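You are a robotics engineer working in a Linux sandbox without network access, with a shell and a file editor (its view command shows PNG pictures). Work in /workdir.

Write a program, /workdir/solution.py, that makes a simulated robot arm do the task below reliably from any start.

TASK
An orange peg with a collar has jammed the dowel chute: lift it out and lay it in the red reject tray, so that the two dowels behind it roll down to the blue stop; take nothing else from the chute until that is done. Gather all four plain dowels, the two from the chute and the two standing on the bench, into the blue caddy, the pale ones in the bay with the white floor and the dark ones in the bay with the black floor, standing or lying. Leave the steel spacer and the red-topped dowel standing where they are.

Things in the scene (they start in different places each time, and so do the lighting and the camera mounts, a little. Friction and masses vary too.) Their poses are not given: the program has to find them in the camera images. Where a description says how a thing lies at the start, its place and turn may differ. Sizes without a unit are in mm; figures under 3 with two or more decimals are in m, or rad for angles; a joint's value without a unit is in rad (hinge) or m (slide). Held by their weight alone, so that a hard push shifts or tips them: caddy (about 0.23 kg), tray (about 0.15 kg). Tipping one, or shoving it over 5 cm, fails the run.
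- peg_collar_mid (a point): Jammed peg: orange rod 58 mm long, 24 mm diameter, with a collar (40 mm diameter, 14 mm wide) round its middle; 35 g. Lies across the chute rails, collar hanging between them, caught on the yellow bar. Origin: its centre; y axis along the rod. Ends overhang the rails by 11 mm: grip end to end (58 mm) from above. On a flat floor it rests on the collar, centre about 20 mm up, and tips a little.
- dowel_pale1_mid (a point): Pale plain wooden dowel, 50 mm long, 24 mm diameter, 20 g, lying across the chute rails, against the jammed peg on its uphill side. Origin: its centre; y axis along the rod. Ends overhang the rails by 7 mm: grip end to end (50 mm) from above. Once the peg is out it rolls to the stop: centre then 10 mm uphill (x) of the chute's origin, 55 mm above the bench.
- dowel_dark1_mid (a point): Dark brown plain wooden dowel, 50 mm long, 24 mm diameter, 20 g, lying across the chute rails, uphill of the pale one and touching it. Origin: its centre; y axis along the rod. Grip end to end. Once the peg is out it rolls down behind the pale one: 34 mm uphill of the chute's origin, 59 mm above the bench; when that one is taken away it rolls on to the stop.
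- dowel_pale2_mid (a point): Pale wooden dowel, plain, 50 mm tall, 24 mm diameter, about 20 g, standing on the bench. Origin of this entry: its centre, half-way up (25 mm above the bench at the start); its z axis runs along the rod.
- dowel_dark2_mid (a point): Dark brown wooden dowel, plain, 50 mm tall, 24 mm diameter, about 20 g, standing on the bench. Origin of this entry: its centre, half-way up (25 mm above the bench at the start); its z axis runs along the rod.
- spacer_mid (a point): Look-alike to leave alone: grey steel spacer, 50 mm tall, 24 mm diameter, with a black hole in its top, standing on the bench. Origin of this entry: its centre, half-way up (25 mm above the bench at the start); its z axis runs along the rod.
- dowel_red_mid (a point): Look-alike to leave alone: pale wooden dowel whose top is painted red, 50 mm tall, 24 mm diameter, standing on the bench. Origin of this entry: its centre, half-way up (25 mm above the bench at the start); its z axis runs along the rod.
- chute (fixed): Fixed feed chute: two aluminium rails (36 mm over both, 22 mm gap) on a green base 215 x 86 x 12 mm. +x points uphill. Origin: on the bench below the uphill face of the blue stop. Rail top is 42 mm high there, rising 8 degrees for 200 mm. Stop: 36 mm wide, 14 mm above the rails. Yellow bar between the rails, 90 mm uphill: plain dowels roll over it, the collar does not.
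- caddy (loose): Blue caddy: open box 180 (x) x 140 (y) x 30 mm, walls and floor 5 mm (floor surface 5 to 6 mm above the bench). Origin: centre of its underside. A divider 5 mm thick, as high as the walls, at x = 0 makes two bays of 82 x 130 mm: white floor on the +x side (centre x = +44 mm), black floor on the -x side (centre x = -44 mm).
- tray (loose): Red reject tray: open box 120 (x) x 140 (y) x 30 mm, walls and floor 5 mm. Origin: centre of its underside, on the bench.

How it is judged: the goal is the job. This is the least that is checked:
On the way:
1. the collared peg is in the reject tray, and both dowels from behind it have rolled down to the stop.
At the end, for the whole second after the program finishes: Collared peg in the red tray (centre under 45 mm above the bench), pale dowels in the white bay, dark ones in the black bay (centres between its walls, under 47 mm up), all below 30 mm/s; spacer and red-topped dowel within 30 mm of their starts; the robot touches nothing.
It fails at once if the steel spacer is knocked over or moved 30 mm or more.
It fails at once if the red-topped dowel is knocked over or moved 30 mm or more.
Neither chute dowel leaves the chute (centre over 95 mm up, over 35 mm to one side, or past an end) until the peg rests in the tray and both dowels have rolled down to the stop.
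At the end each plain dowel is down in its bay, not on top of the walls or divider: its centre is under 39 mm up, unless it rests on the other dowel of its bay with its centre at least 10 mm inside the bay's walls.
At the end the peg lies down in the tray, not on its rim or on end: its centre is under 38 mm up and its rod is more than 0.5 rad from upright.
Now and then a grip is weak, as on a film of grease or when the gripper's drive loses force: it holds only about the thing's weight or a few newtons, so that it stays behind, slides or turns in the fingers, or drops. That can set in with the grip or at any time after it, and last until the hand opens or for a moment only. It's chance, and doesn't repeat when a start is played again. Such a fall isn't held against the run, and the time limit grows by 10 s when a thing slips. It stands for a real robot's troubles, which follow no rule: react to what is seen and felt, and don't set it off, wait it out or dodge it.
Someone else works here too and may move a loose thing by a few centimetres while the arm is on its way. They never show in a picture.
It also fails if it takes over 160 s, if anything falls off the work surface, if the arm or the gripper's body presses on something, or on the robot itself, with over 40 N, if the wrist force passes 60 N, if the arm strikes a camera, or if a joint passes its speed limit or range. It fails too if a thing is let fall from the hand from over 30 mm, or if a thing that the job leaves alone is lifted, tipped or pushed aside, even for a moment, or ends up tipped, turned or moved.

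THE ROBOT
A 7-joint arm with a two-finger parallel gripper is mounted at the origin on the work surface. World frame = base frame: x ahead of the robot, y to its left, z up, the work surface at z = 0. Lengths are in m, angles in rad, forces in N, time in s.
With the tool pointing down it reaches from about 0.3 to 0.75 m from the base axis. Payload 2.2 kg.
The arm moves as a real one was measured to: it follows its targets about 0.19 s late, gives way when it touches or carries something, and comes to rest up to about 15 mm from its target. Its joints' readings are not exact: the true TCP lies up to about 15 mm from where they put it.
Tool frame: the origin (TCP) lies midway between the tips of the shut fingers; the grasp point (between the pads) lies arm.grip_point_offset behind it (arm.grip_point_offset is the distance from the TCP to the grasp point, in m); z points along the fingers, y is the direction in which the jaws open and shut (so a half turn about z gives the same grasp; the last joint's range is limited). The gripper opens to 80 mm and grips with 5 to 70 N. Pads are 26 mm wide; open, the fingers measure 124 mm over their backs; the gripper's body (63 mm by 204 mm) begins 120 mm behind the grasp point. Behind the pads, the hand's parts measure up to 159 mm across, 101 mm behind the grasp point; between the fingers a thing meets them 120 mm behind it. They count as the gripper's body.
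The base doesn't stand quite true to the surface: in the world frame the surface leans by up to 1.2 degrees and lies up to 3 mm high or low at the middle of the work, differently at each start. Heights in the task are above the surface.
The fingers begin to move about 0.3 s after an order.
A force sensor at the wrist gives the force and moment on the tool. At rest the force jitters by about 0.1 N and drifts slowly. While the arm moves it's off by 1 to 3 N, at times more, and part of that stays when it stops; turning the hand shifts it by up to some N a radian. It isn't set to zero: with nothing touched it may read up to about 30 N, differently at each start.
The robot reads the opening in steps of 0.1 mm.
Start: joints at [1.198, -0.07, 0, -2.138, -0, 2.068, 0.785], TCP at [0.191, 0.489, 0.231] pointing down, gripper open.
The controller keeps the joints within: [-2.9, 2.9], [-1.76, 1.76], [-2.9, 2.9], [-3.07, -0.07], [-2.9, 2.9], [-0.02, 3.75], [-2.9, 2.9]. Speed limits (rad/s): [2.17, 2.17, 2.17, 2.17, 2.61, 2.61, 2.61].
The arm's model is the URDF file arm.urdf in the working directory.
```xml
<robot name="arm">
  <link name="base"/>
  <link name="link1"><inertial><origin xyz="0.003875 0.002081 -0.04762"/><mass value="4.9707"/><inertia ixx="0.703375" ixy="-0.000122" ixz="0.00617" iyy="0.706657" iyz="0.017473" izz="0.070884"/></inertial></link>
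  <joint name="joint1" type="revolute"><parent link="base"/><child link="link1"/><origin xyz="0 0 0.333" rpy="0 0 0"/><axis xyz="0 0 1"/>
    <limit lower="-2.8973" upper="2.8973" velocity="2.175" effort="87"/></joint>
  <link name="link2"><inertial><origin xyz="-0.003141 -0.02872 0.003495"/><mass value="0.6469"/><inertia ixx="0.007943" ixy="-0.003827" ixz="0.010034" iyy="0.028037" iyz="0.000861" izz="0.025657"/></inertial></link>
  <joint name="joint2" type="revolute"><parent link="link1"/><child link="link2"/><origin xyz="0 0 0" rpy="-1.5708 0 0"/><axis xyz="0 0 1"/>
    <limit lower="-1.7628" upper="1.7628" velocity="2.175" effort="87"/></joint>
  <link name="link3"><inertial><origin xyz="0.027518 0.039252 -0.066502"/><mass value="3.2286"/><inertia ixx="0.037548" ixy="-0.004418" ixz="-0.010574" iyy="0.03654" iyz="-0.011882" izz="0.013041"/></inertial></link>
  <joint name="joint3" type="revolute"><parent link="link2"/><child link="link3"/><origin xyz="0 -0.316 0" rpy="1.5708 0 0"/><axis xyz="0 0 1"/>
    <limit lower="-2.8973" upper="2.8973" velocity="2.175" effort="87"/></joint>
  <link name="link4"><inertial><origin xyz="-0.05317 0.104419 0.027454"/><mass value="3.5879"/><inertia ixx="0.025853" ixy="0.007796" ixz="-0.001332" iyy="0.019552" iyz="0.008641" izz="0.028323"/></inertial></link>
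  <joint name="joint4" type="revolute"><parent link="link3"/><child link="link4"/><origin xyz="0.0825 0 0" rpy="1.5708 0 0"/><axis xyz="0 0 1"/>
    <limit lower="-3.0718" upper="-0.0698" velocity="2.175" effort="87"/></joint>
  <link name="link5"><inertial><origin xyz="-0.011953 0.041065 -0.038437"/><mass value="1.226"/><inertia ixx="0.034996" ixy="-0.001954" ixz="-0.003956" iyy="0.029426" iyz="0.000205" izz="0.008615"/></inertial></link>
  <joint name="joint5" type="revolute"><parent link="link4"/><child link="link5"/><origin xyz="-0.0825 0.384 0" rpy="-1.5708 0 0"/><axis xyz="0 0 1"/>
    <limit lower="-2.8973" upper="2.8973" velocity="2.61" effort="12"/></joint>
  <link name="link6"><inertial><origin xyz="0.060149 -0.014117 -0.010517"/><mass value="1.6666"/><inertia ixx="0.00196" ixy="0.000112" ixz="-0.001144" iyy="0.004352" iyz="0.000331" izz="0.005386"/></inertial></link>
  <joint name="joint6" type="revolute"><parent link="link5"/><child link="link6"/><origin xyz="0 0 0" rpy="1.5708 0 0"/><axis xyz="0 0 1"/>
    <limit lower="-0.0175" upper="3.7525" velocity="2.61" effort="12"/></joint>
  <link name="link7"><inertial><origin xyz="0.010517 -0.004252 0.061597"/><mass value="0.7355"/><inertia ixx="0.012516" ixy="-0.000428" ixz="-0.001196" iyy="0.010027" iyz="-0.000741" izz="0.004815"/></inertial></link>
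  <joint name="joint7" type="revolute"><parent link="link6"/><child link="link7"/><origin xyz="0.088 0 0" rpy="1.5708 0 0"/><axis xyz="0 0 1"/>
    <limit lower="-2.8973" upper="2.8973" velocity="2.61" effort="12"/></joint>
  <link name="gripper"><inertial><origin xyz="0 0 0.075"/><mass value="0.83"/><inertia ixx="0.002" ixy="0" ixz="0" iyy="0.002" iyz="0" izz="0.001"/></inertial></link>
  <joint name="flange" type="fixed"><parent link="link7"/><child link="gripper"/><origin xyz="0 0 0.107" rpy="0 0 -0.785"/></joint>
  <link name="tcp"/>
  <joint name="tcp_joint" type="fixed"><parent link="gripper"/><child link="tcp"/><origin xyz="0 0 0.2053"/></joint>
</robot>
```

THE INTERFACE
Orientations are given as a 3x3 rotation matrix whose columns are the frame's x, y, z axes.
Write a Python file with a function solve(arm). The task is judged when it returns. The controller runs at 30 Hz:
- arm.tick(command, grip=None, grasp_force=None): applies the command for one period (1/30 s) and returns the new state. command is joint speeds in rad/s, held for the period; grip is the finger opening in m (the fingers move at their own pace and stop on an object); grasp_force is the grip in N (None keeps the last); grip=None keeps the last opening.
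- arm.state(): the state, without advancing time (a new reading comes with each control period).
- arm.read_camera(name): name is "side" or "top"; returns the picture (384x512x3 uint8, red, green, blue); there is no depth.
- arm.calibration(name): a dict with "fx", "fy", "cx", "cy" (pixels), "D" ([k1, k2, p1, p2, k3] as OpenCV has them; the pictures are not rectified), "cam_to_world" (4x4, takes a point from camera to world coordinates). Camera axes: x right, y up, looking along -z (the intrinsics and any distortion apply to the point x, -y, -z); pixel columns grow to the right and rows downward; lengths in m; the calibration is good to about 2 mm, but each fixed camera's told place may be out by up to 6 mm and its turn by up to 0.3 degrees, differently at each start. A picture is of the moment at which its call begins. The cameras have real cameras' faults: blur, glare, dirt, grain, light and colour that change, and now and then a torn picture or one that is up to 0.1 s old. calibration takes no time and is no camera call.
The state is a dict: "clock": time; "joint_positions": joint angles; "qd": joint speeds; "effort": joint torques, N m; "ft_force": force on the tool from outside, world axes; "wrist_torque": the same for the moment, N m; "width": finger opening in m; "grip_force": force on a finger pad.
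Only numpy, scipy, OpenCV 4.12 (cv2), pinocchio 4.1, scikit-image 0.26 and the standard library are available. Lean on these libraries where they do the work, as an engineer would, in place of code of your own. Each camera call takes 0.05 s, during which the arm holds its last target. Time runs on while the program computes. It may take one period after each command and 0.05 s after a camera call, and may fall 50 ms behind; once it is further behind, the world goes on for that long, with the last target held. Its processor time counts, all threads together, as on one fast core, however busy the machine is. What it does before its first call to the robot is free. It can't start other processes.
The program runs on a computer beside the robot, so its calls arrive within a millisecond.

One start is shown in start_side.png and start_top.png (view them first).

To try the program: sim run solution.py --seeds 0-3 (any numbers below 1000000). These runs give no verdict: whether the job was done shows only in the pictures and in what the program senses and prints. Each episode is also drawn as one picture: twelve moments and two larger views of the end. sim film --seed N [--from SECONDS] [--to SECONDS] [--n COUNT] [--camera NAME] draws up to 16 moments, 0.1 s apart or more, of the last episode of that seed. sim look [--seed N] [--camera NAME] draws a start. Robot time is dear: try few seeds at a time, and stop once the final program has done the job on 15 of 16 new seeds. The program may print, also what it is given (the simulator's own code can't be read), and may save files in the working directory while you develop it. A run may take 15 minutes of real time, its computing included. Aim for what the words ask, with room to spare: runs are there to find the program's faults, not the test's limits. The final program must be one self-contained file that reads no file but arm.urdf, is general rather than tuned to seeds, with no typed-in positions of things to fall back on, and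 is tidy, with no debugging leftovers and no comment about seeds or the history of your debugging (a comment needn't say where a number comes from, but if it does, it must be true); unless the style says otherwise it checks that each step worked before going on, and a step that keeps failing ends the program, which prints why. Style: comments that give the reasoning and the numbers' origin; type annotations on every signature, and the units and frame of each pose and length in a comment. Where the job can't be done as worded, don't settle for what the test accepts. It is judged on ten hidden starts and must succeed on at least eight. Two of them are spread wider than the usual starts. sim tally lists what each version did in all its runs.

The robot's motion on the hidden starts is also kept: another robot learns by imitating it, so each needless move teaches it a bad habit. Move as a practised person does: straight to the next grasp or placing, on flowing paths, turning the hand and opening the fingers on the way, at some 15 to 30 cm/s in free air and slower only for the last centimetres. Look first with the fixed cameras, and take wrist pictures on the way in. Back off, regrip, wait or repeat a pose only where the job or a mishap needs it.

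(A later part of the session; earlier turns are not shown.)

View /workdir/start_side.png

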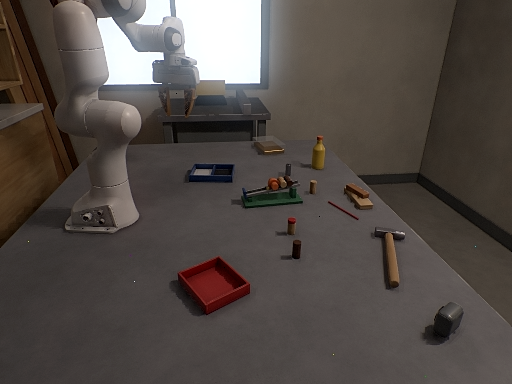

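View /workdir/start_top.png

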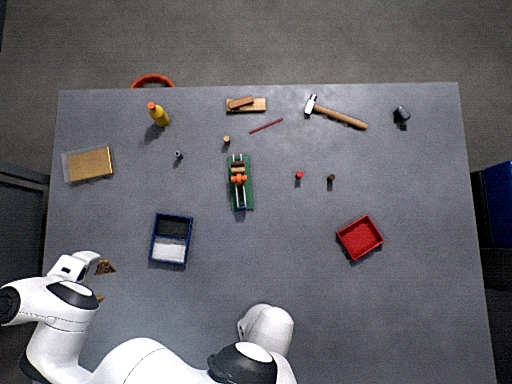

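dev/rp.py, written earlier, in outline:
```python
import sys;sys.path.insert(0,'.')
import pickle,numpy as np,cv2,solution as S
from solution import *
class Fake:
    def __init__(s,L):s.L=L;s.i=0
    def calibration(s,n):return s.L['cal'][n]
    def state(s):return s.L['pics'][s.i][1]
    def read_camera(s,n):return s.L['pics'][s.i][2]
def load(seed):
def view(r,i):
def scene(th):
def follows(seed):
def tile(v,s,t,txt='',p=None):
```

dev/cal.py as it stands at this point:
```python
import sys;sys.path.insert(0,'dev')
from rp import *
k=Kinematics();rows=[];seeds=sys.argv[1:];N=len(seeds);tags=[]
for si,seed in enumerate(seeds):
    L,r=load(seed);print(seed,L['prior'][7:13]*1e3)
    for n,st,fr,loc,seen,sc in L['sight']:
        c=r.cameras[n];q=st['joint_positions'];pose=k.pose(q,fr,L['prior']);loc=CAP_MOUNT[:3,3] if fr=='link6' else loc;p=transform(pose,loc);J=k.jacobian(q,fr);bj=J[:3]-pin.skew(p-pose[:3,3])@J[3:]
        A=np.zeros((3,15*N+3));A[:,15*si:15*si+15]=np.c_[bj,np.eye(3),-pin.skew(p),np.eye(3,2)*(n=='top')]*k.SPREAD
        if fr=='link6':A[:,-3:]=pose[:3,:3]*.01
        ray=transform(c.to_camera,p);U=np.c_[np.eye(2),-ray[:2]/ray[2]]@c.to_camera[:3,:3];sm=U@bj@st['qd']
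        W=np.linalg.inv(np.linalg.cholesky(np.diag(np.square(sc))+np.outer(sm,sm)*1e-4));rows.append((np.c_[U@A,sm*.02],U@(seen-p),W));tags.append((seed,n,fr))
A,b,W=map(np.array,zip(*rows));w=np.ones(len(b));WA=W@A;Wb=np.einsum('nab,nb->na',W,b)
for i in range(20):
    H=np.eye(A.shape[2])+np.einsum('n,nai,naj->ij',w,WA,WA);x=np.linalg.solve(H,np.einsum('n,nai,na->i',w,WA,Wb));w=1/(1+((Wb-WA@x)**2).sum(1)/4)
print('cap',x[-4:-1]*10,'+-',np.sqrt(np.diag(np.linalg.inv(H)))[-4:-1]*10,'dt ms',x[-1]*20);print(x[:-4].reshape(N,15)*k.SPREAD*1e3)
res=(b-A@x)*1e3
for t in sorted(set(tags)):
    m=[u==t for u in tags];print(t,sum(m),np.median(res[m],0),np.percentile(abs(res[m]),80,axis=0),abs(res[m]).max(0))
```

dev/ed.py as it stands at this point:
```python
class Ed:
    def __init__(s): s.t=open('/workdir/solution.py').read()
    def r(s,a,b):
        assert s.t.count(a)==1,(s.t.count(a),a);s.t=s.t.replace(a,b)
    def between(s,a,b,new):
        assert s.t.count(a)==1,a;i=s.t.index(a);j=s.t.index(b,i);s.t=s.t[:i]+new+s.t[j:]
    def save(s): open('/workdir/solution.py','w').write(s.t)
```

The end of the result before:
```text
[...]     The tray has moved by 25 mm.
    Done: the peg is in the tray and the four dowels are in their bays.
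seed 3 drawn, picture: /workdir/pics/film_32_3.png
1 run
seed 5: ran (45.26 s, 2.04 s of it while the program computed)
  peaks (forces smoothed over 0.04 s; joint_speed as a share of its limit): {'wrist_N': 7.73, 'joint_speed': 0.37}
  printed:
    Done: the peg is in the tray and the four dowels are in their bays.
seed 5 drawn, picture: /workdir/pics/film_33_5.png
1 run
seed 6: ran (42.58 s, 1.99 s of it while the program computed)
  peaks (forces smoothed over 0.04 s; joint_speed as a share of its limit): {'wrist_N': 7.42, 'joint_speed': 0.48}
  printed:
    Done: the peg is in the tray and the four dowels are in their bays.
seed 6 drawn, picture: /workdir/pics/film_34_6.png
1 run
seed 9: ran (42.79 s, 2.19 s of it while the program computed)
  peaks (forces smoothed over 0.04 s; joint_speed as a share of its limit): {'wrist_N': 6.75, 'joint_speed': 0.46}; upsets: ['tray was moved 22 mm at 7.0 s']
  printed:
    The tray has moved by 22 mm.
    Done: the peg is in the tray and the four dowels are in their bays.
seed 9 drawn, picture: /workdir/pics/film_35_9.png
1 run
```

```bash
cd /workdir; cat > dev/ends.py <<'E'
import sys,glob,os;sys.path.insert(0,'dev')
from rp import *
out=[]
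for s in sys.argv[1:]:
    f=max(glob.glob(f'pics/film_*_{s}.png'),key=os.path.getmtime);im=cv2.imread(f)[675:]
    a=np.hstack([im[140:340,150:470],im[175:405,770:1040][::1]][0:1]);b=im[175:415,760:1050];a=im[120:360,150:470]
    t=np.hstack([cv2.resize(a,(400,300)),cv2.resize(b,(363,300),interpolation=cv2.INTER_CUBIC)]);cv2.putText(t,s,(4,18),0,.6,(0,255,255),2);out.append(t)
sheet(out,2)
E
cat > dev/st.py <<'E'
import pickle,sys,numpy as np
np.set_printoptions(precision=1,suppress=True,linewidth=200)
for s in sys.argv[1:]:
    R=pickle.load(open(f'data/run_{s}.pkl','rb'));L=R['log'];t=np.array([x[2]['clock'] for x in L]);ref=np.array([x[3][:3] for x in L]);p=np.array([x[4] for x in L]);dt=np.diff(t);v=np.linalg.norm(np.diff(ref,axis=0),axis=1)/dt
    print(s,'start %.2f'%t[0],'gaps',[(round(float(a),1),round(float(b),2),round(float(c),2)) for a,b,c in zip(t,dt,v) if b>.09],'maxerr',abs(p-ref)[20:].max(0)*1e3,'pics',len(R['pics']))
    print('   place z',[e.split('[')[1].split()[2]+e.split()[3][8] for e in R['ev'] if 'travel caddy' in e or 'travel tray' in e],'grip dF',[e.split('dF')[1].split(']')[0]+']' for e in R['ev'] if 'gf 20' in e][:1])
E
python3 dev/ends.py 3 5 6 9; python3 dev/st.py 3 5 6 9 12 2; python3 dev/cal.py 3 5 6 9 2 4 11 12 | grep -v "^("; tail -8 data/run_9.txt
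```

View /tmp/a.png

```text
3 start 1.19 gaps [] maxerr [5.8 3.9 6.4] pics 68
   place z ['13.5T', '6.1T', '5.1T', '21.4T', '18.9A'] grip dF [' [-0.1 -0.1  0.1]']
5 start 1.29 gaps [] maxerr [5.6 4.9 4.1] pics 77
   place z ['10.4T', '10.1T', '10.4T', '25.2T', '25.3T'] grip dF [' [-0.2 -0.   0. ]']
6 start 1.25 gaps [] maxerr [3.8 3.8 6.9] pics 73
   place z ['13.2T', '10.6T', '11.3T', '25.2T', '26.7T'] grip dF [' [-0.4 -0.3  1. ]']
9 start 1.33 gaps [] maxerr [4.9 3.5 6.4] pics 74
   place z ['13.2T', '9.T', '9.3T', '23.5T', '23.7T'] grip dF [' [0.1 0.4 0.4]']
12 start 0.97 gaps [] maxerr [8.  5.2 6.6] pics 49
   place z ['13.4T', '11.T', '11.T', '23.9T', '24.9T'] grip dF [' [-0.4 -0.2  0.3]']
2 start 1.05 gaps [(37.6, 0.17, 0.0), (38.1, 0.17, 0.0), (40.3, 0.17, 0.0), (40.7, 0.11, 0.0), (41.0, 0.12, 0.0)] maxerr [7.8 4.7 5.9] pics 65
   place z ['13.2T', '8.T', '7.2T', '22.7T', '21.4T'] grip dF [' [-0.2 -0.1 -0.1]']
3 [-0.1  0.1  3.1  4.8  5.3 -0. ]
5 [  0.   -0.3   0.  -14.2  -1.4   0. ]
6 [ 0.3  0.1 -4.8  3.9 -9.3 -0. ]
9 [  0.4   0.2  -6.5   5.7 -14.    0. ]
2 [-0.1 -0.2  2.2 -9.   3.7  0. ]
4 [ 0.2  0.1 -3.7  2.5 -8.9 -0. ]
11 [-0.1  0.1  2.6  2.8  5.7  0. ]
12 [-0.4  0.1  8.3  4.9 17.4  0. ]
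cap [-0.   0.6  0.6] +- [0.8 1.1 0.7] dt ms -0.4814687084708814
[[ -1.    1.6   4.  -13.4   1.5 -10.2  -0.    0.2  -1.3   2.1  -3.7  -2.2  -0.3   0.1  -1. ]
 [  1.6   1.4   2.2 -16.3   8.7  -3.2  -0.   -1.5   0.7   2.5   1.4   1.9   0.5   0.7  -0.7]
 [  1.2   6.    1.2  -5.9   0.8 -16.2   0.   -0.8  -0.9  -1.8  -5.6  -3.8   0.4  -0.2   0.1]
 [  0.3   3.    4.5 -10.    8.3  -7.2   0.   -0.4   3.5   2.1   1.9   4.    0.1   1.3   0.1]
 [ -1.7   0.7   5.9  -6.6  -3.5 -12.5  -0.    3.2  -0.3  -0.3  -2.4  -0.2  -0.6   0.3   0.1]
 [  0.9   4.1   5.3 -14.1   0.7  -5.2  -0.   -1.3   1.7  -1.8   2.4  -1.9   0.2   0.2   0.2]
 [  2.5   6.5   5.4 -10.2   0.8  -6.2  -0.   -5.4  -3.4   4.9   0.4   1.2   0.8   0.7  -0.8]
 [  0.9  -1.    7.2 -15.6  -0.3  -4.6   0.   -5.    4.7   0.5   3.4   2.9   0.4   0.4   0.4]]
38.43 travel caddy Outcome.TOUCHED [307.4 346.3  23.7  59. ] goal [306.4 344.7  23.7]
38.87  fingers 29.7 gf 0.0 dF [  2.4   3.1 -12.5] [307.7 346.6  23.4]
40.22      sight side tcp [-2.   0.2 -0.3] -> [-1.   0.3 -0.4] tcp corr [-8.  -1.6 -4.7] 0.001
40.39  find peg [([468.0, -288.0, 25.0], 1.23, 2.0)]
40.58  find pale [([287.0, 296.0, 17.0], 0.43, 1.25), ([603.0, -61.0, 65.0], 0.32, 2.0)]
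40.88  find dark [([365.0, 261.0, 30.0], 0.39, 1.36)]
41.09  find pale [([603.0, -61.0, 65.0], 0.32, 2.0)]
41.38  find dark []
```

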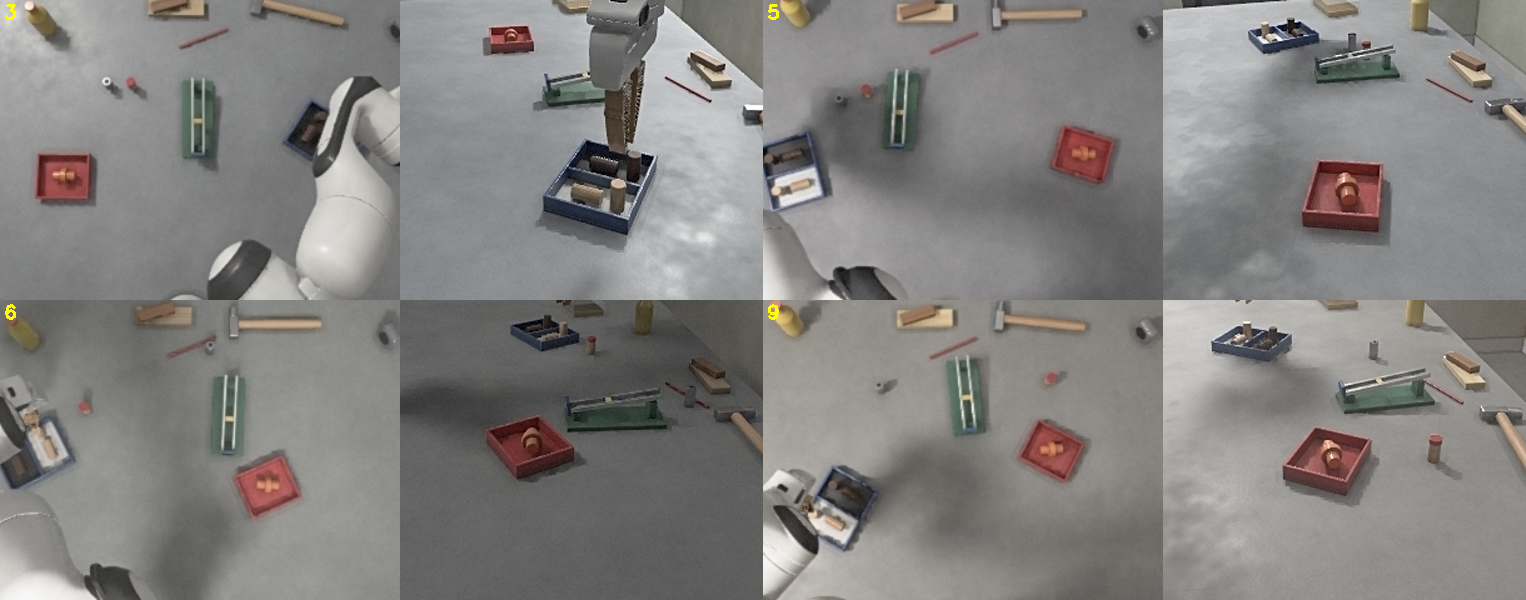

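```bash
cd /workdir; python3 - <<'E'
import sys;sys.path.insert(0,'dev')
from ed import Ed
e=Ed()
e.r('''            for match in scene.find(views, piece)[:1]:
''','''            pose = scene.follow(views, piece)
            if pose is not None and scene.is_home(piece, pose):
                continue
            for match in scene.find(views, piece)[:1]:
''')
e.save()
E
cat > dev/drop.py <<'E'
_st={'done':set(),'at':None}
_step=Robot.step;_place=Job.place
def _pl(s,p):
    if p not in _st['done']:
        _st['done'].add(p);_st['at']=None;_st['frac']=np.random.default_rng(int(s.robot.state['ft_force'][0]**2*1e4)).uniform(.1,.6);_st['t0']=s.robot.now
    r=_place(s,p);_st['frac']=None;return r
def _sp(s,ahead=0.):
    if _st.get('frac') and s.now>_st['t0']+.2 and s.now>_st['t0']+_st['frac']*(s.course.end-_st['t0']):_st['at']=s.now;_st['frac']=None;print('[test drop at %.1f]'%s.now)
    o=s.opening
    if _st['at'] and s.now<_st['at']+.25:s.opening=.08
    _step(s,ahead);s.opening=o
Robot.step=_sp;Job.place=_pl
E
EXTRA=dev/drop.py sh dev/run.sh 7 8 13; for s in 7 8 13; do grep -E "travel|find|fingers" data/run_$s.txt|cut -c1-170; echo; done; python3 dev/ends.py 7 8 13
```

View /tmp/a.png

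```text
seed 7: stopped at 75.88 s: the program stopped with an error, or used up its computing time (75.88 s, 3.01 s of it while the program computed)
  peaks (forces smoothed over 0.04 s; joint_speed as a share of its limit): {'wrist_N': 5.62, 'joint_speed': 0.65}
  printed:
    Traceback (most recent call last):
      File "/workdir/dev/logged.py", line 1466, in solve
        _pk.dump(L,open('/workdir/data/last.pkl','wb'));open('/workdir/data/last.txt','w').write('\n'.join(L['ev'])+'\n')
        ~~~~~~~~^^^^^^^^^^^^^^^^^^^^^^^^^^^^^^^^^^^^^^^
    OSError: [Errno 27] File too large
    [test drop at 6.3]
    The peg slipped out of the fingers.
    [test drop at 20.9]
    The dark dowel slipped out of the fingers.
    [test drop at 28.4]
    The pale dowel slipped out of the fingers.
    [test drop at 50.8]
    The pale dowel slipped out of the fingers.
    [test drop at 67.0]
    The dark dowel slipped out of the fingers.
    The dark dowel left the hand over its place and shows nowhere else; taking it to be there.
    Done: the peg is in the tray and the four dowels are in their bays.
seed 7 drawn, picture: /workdir/pics/film_36_7.png
1 run
seed 8: stopped at 65.69 s: the program stopped with an error, or used up its computing time (65.69 s, 2.88 s of it while the program computed)
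  peaks (forces smoothed over 0.04 s; joint_speed as a share of its limit): {'wrist_N': 7.87, 'joint_speed': 0.73}; upsets: ['tray was moved 16 mm at 7.4 s']
  printed:
    Traceback (most recent call last):
      File "/workdir/dev/logged.py", line 1466, in solve
        _pk.dump(L,open('/workdir/data/last.pkl','wb'));open('/workdir/data/last.txt','w').write('\n'.join(L['ev'])+'\n')
        ~~~~~~~~^^^^^^^^^^^^^^^^^^^^^^^^^^^^^^^^^^^^^^^
    OSError: [Errno 27] File too large
    [test drop at 7.0]
    The tray has moved by 16 mm.
    The peg slipped out of the fingers.
    [test drop at 22.1]
    [test drop at 27.9]
    The pale dowel slipped out of the fingers.
    [test drop at 40.2]
    The pale dowel slipped out of the fingers.
    [test drop at 55.4]
    The dark dowel slipped out of the fingers.
    Done: the peg is in the tray and the four dowels are in their bays.
seed 8 drawn, picture: /workdir/pics/film_37_8.png
1 run
seed 13: stopped at 69.42 s: the program stopped with an error, or used up its computing time (69.42 s, 3.12 s of it while the program computed)
  peaks (forces smoothed over 0.04 s; joint_speed as a share of its limit): {'wrist_N': 6.81, 'joint_speed': 0.69}; upsets: ['tray was moved 32 mm at 2.2 s']
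  printed:
    Traceback (most recent call last):
      File "/workdir/dev/logged.py", line 1466, in solve
        _pk.dump(L,open('/workdir/data/last.pkl','wb'));open('/workdir/data/last.txt','w').write('\n'.join(L['ev'])+'\n')
        ~~~~~~~~^^^^^^^^^^^^^^^^^^^^^^^^^^^^^^^^^^^^^^^
    OSError: [Errno 27] File too large
    The tray has moved by 31 mm.
    [test drop at 6.1]
    The peg slipped out of the fingers.
    [test drop at 22.4]
    The dark dowel slipped out of the fingers.
    [test drop at 30.1]
    The pale dowel slipped out of the fingers.
    The grip on the dark dowel went slack; gripping again.
    [test drop at 48.7]
    [test drop at 57.9]
    The pale dowel slipped out of the fingers.
    Done: the peg is in the tray and the four dowels are in their bays.
seed 13 drawn, picture: /workdir/pics/film_38_13.png
1 run



mv: cannot stat 'data/last.txt': No such file or directory
mv: cannot stat 'data/last.txt': No such file or directory
mv: cannot stat 'data/last.txt': No such file or directory
grep: data/run_7.txt: No such file or directory
grep: data/run_8.txt: No such file or directory
grep: data/run_13.txt: No such file or directory
```

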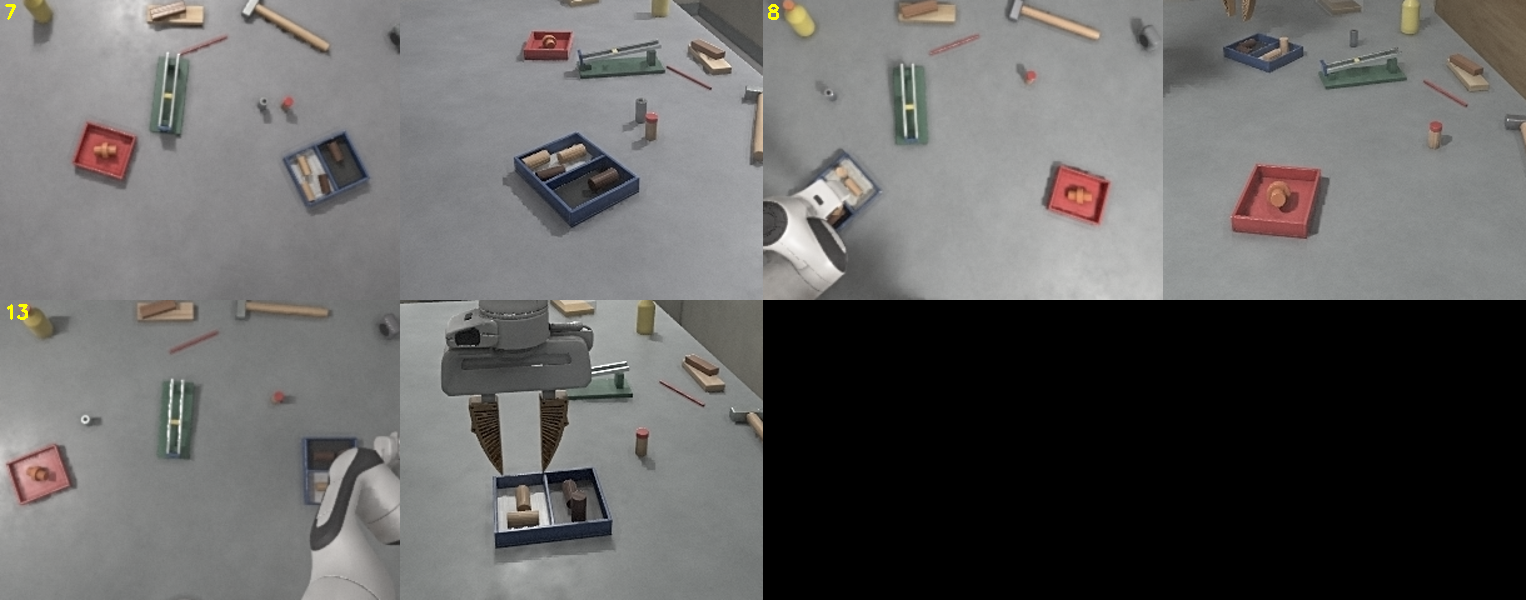

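```bash
cd /workdir; python3 - <<'E'
s=open('dev/hook.py').read()
s=s.replace("        _pk.dump(L,open('/workdir/data/last.pkl','wb'));","        P=L.pop('pics')\n        for i in range(0,len(P),50):_pk.dump(P[i:i+50],open('/workdir/data/part_%03d.pkl'%i,'wb'))\n        _pk.dump(L,open('/workdir/data/last.pkl','wb'));")
open('dev/hook.py','w').write(s)
E
cat > dev/run.sh <<'E'
cd /workdir; cat solution.py dev/hook.py $EXTRA > dev/logged.py
for s in "$@"; do sim run dev/logged.py --seeds $s | grep -vE "^1 run|drawn, pic"; mv data/last.txt data/run_$s.txt
python3 -c "
import pickle,glob
L=pickle.load(open('data/last.pkl','rb'));L['pics']=sum((pickle.load(open(f,'rb')) for f in sorted(glob.glob('data/part_*'))),[]);pickle.dump(L,open('data/run_$s.pkl','wb'))"; rm -f data/part_* data/last.pkl; done
E
rm -f data/run_8.pkl data/run_13.pkl; EXTRA=dev/drop.py sh dev/run.sh 7;  grep -E "travel|find|fingers" data/run_7.txt|cut -c1-190; python3 dev/rp.py 7:dark:67:99
```

View /tmp/a.png

```text
seed 7: ran (70.63 s, 2.74 s of it while the program computed)
  peaks (forces smoothed over 0.04 s; joint_speed as a share of its limit): {'wrist_N': 6.12, 'joint_speed': 0.53}
  printed:
    [test drop at 6.8]
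    [test drop at 13.0]
    The dark dowel slipped out of the fingers.
    [test drop at 22.2]
    The pale dowel slipped out of the fingers.
    [test drop at 41.6]
    The pale dowel slipped out of the fingers.
    [test drop at 56.3]
    The dark dowel slipped out of the fingers.
    Done: the peg is in the tray and the four dowels are in their bays.
4.69 travel peg Outcome.ARRIVED [621.5  55.9  56.7  -4.7] goal [621.   57.1  56.7]
5.36  fingers 56.1 gf 20.0 dF [-0.4 -0.1  0.4] [621.5  57.1  56.4]
7.71 travel tray Outcome.TOUCHED [456.  225.5  12.4  -4.8] goal [456.1 225.1  12.4]
8.14  fingers 64.3 gf 0.0 dF [ 0.3 -0.5  0.3] [456.4 225.6  12.7]
10.43 travel dark Outcome.ARRIVED [559.8  61.   51.1  -5. ] goal [559.4  62.2  50.9]
11.16  fingers 48.1 gf 20.0 dF [ 0.2 -0.1  0.2] [559.5  61.9  50.9]
14.28 travel caddy Outcome.DROPPED [ 456.  -402.8   12.6  -64.5] goal [ 457.4 -402.2    3.3]
16.07  find dark [([390.0, -307.0, 17.0], 0.61, 1.0), ([776.0, -69.0, 12.0], 0.3, 2.0)]
18.40  find dark [([390.0, -307.0, 17.0], 1.15, 1.83), ([408.0, 172.0, 12.0], 0.44, 1.0), ([472.0, 154.0, 12.0], 0.39, 0.94)]
18.83  find dark [([390.0, -307.0, 17.0], 1.13, 1.79), ([408.0, 172.0, 12.0], 0.46, 1.0), ([473.0, 154.0, 12.0], 0.43, 0.91)]
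20.50 travel pale Outcome.ARRIVED [532.9  62.5  49.2  -4.5] goal [532.5  64.4  47.9]
21.23  fingers 47.9 gf 20.0 dF [-0.8 -0.5  0.5] [532.   63.4  48.5]
23.57 travel caddy Outcome.DROPPED [ 420.7 -315.4   54.2  -63.4] goal [ 418.8 -320.1    3.9]
25.12  find pale [([500.0, -110.0, 12.0], 1.35, 1.59)]
25.44  find pale [([500.0, -110.0, 12.0], 1.35, 1.59)]
26.82 travel dark Outcome.ARRIVED [ 394.  -311.    10.4  -52.7] goal [ 393.7 -311.4    9. ]
27.56  fingers 47.9 gf 20.0 dF [0.1 0.2 0. ] [ 394.  -310.9   10.3]
29.49 travel caddy Outcome.TOUCHED [ 434.2 -412.7   10.   -64.4] goal [ 435.9 -412.1   10. ]
29.93  fingers 56.1 gf 0.0 dF [-0.6  0.1 -0. ] [ 434.9 -413.4   10.4]
32.52 travel pale Outcome.ARRIVED [ 499.  -110.3    3.8  -31. ] goal [ 500.  -110.4    4. ]
33.26  fingers 47.9 gf 20.0 dF [-0.2 -0.3 -0.1] [ 499.1 -110.     3.8]
35.51 travel caddy Outcome.TOUCHED [ 416.8 -320.9    7.1  -64.4] goal [ 418.2 -320.1    7.1]
35.94  fingers 56.1 gf 0.0 dF [-0.1  0.5  0.2] [ 417.8 -320.5    7.3]
39.61 travel pale Outcome.ARRIVED [580.9 222.8  17.9 -64.5] goal [581.9 223.2  17. ]
40.41  fingers 21.6 gf 20.0 dF [0.2 0.1 0.3] [581.1 222.7  17.9]
42.61 travel caddy Outcome.DROPPED [ 459.2 -108.2  101.5  -11.7] goal [ 371.8 -342.5   16.9]
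43.71  find pale [([489.0, -4.0, 12.0], 1.77, 1.96)]
44.02  find pale [([489.0, -4.0, 12.0], 1.76, 1.96)]
46.20 travel pale Outcome.ARRIVED [489.3  -3.7   4.6  63. ] goal [489.2  -3.6   4. ]
47.00  fingers 21.5 gf 20.0 dF [-0.4 -0.  -0.5] [489.3  -3.6   4.5]
50.10 travel caddy Outcome.TOUCHED [ 371.  -342.6    7.3   25.5] goal [ 371.8 -342.5    7.3]
50.53  fingers 29.6 gf 0.0 dF [-0.6  0.1  0.1] [ 371.6 -342.9    7.5]
54.47 travel dark Outcome.ARRIVED [663.5 225.7  18.   25.8] goal [665.1 226.2  17. ]
55.27  fingers 21.6 gf 20.0 dF [-0.1 -0.   0.2] [663.7 225.4  17.9]
57.25 travel caddy Outcome.DROPPED [570.4 -88.3 110.3  25.8] goal [ 479.7 -388.6   17. ]
58.38  find dark [([447.0, -23.0, 12.0], 0.69, 1.18), ([447.0, -23.0, 12.0], 0.67, 1.22), ([408.0, 170.0, 12.0], 0.46, 1.24), ([474.0, 151.0, 12.0], 0.43, 1.15), ([427.0, 214.0, 30.0], 0.37,
61.00  find dark [([425.0, -34.0, 12.0], 1.36, 2.0), ([473.0, 151.0, 12.0], 0.39, 1.19), ([421.0, 167.0, 12.0], 0.36, 1.18)]
61.40  find dark [([425.0, -34.0, 12.0], 1.38, 2.0), ([425.0, 165.0, 12.0], 0.41, 1.2), ([473.0, 151.0, 12.0], 0.39, 1.16)]
63.65 travel dark Outcome.ARRIVED [423.4 -35.5   4.5  22.1] goal [424.6 -33.6   4. ]
64.38  fingers 48.1 gf 20.0 dF [ 0.2 -0.2 -0.1] [423.7 -34.2   4.4]
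67.08 travel caddy Outcome.TOUCHED [ 478.8 -388.4    8.6   22.2] goal [ 480.2 -388.4    8.6]
67.52  fingers 56.2 gf 0.3 dF [ 1.1 -2.  -8.2] [ 479.5 -388.7    8.8]
69.17  find pale [([373.0, -342.0, 17.0], 0.49, 0.5)]
Traceback (most recent call last):
  File "/workdir/dev/rp.py", line 39, in <module>
    p=s.follow(V,t);out+=[tile(v,s,t,f'{seed} {now:.1f} {v.camera.name}',p) for v in V]
                          ~~~~^^^^^^^^^^^^^^^^^^^^^^^^^^^^^^^^^^^^^^^^^^^^^
  File "/workdir/dev/rp.py", line 25, in tile
    u=v.camera.project(t.position).round().astype(int);w=(*(u-20),*(u+20));m=crop(s.masked([v],t,1 if s.up_the_rails(t) else t.position[2])[0][1],w)
                                                                                  ~~~~~~~~^^^^^^^^^^^^^^^^^^^^^^^^^^^^^^^^^^^^^^^^^^^^^^^^^
  File "/workdir/solution.py", line 650, in masked
    higher = a * columns + b * rows + c > (point[2] - camera.eye[2]) * nearness
                                           ~~~~~^^^
IndexError: invalid index to scalar variable.
```

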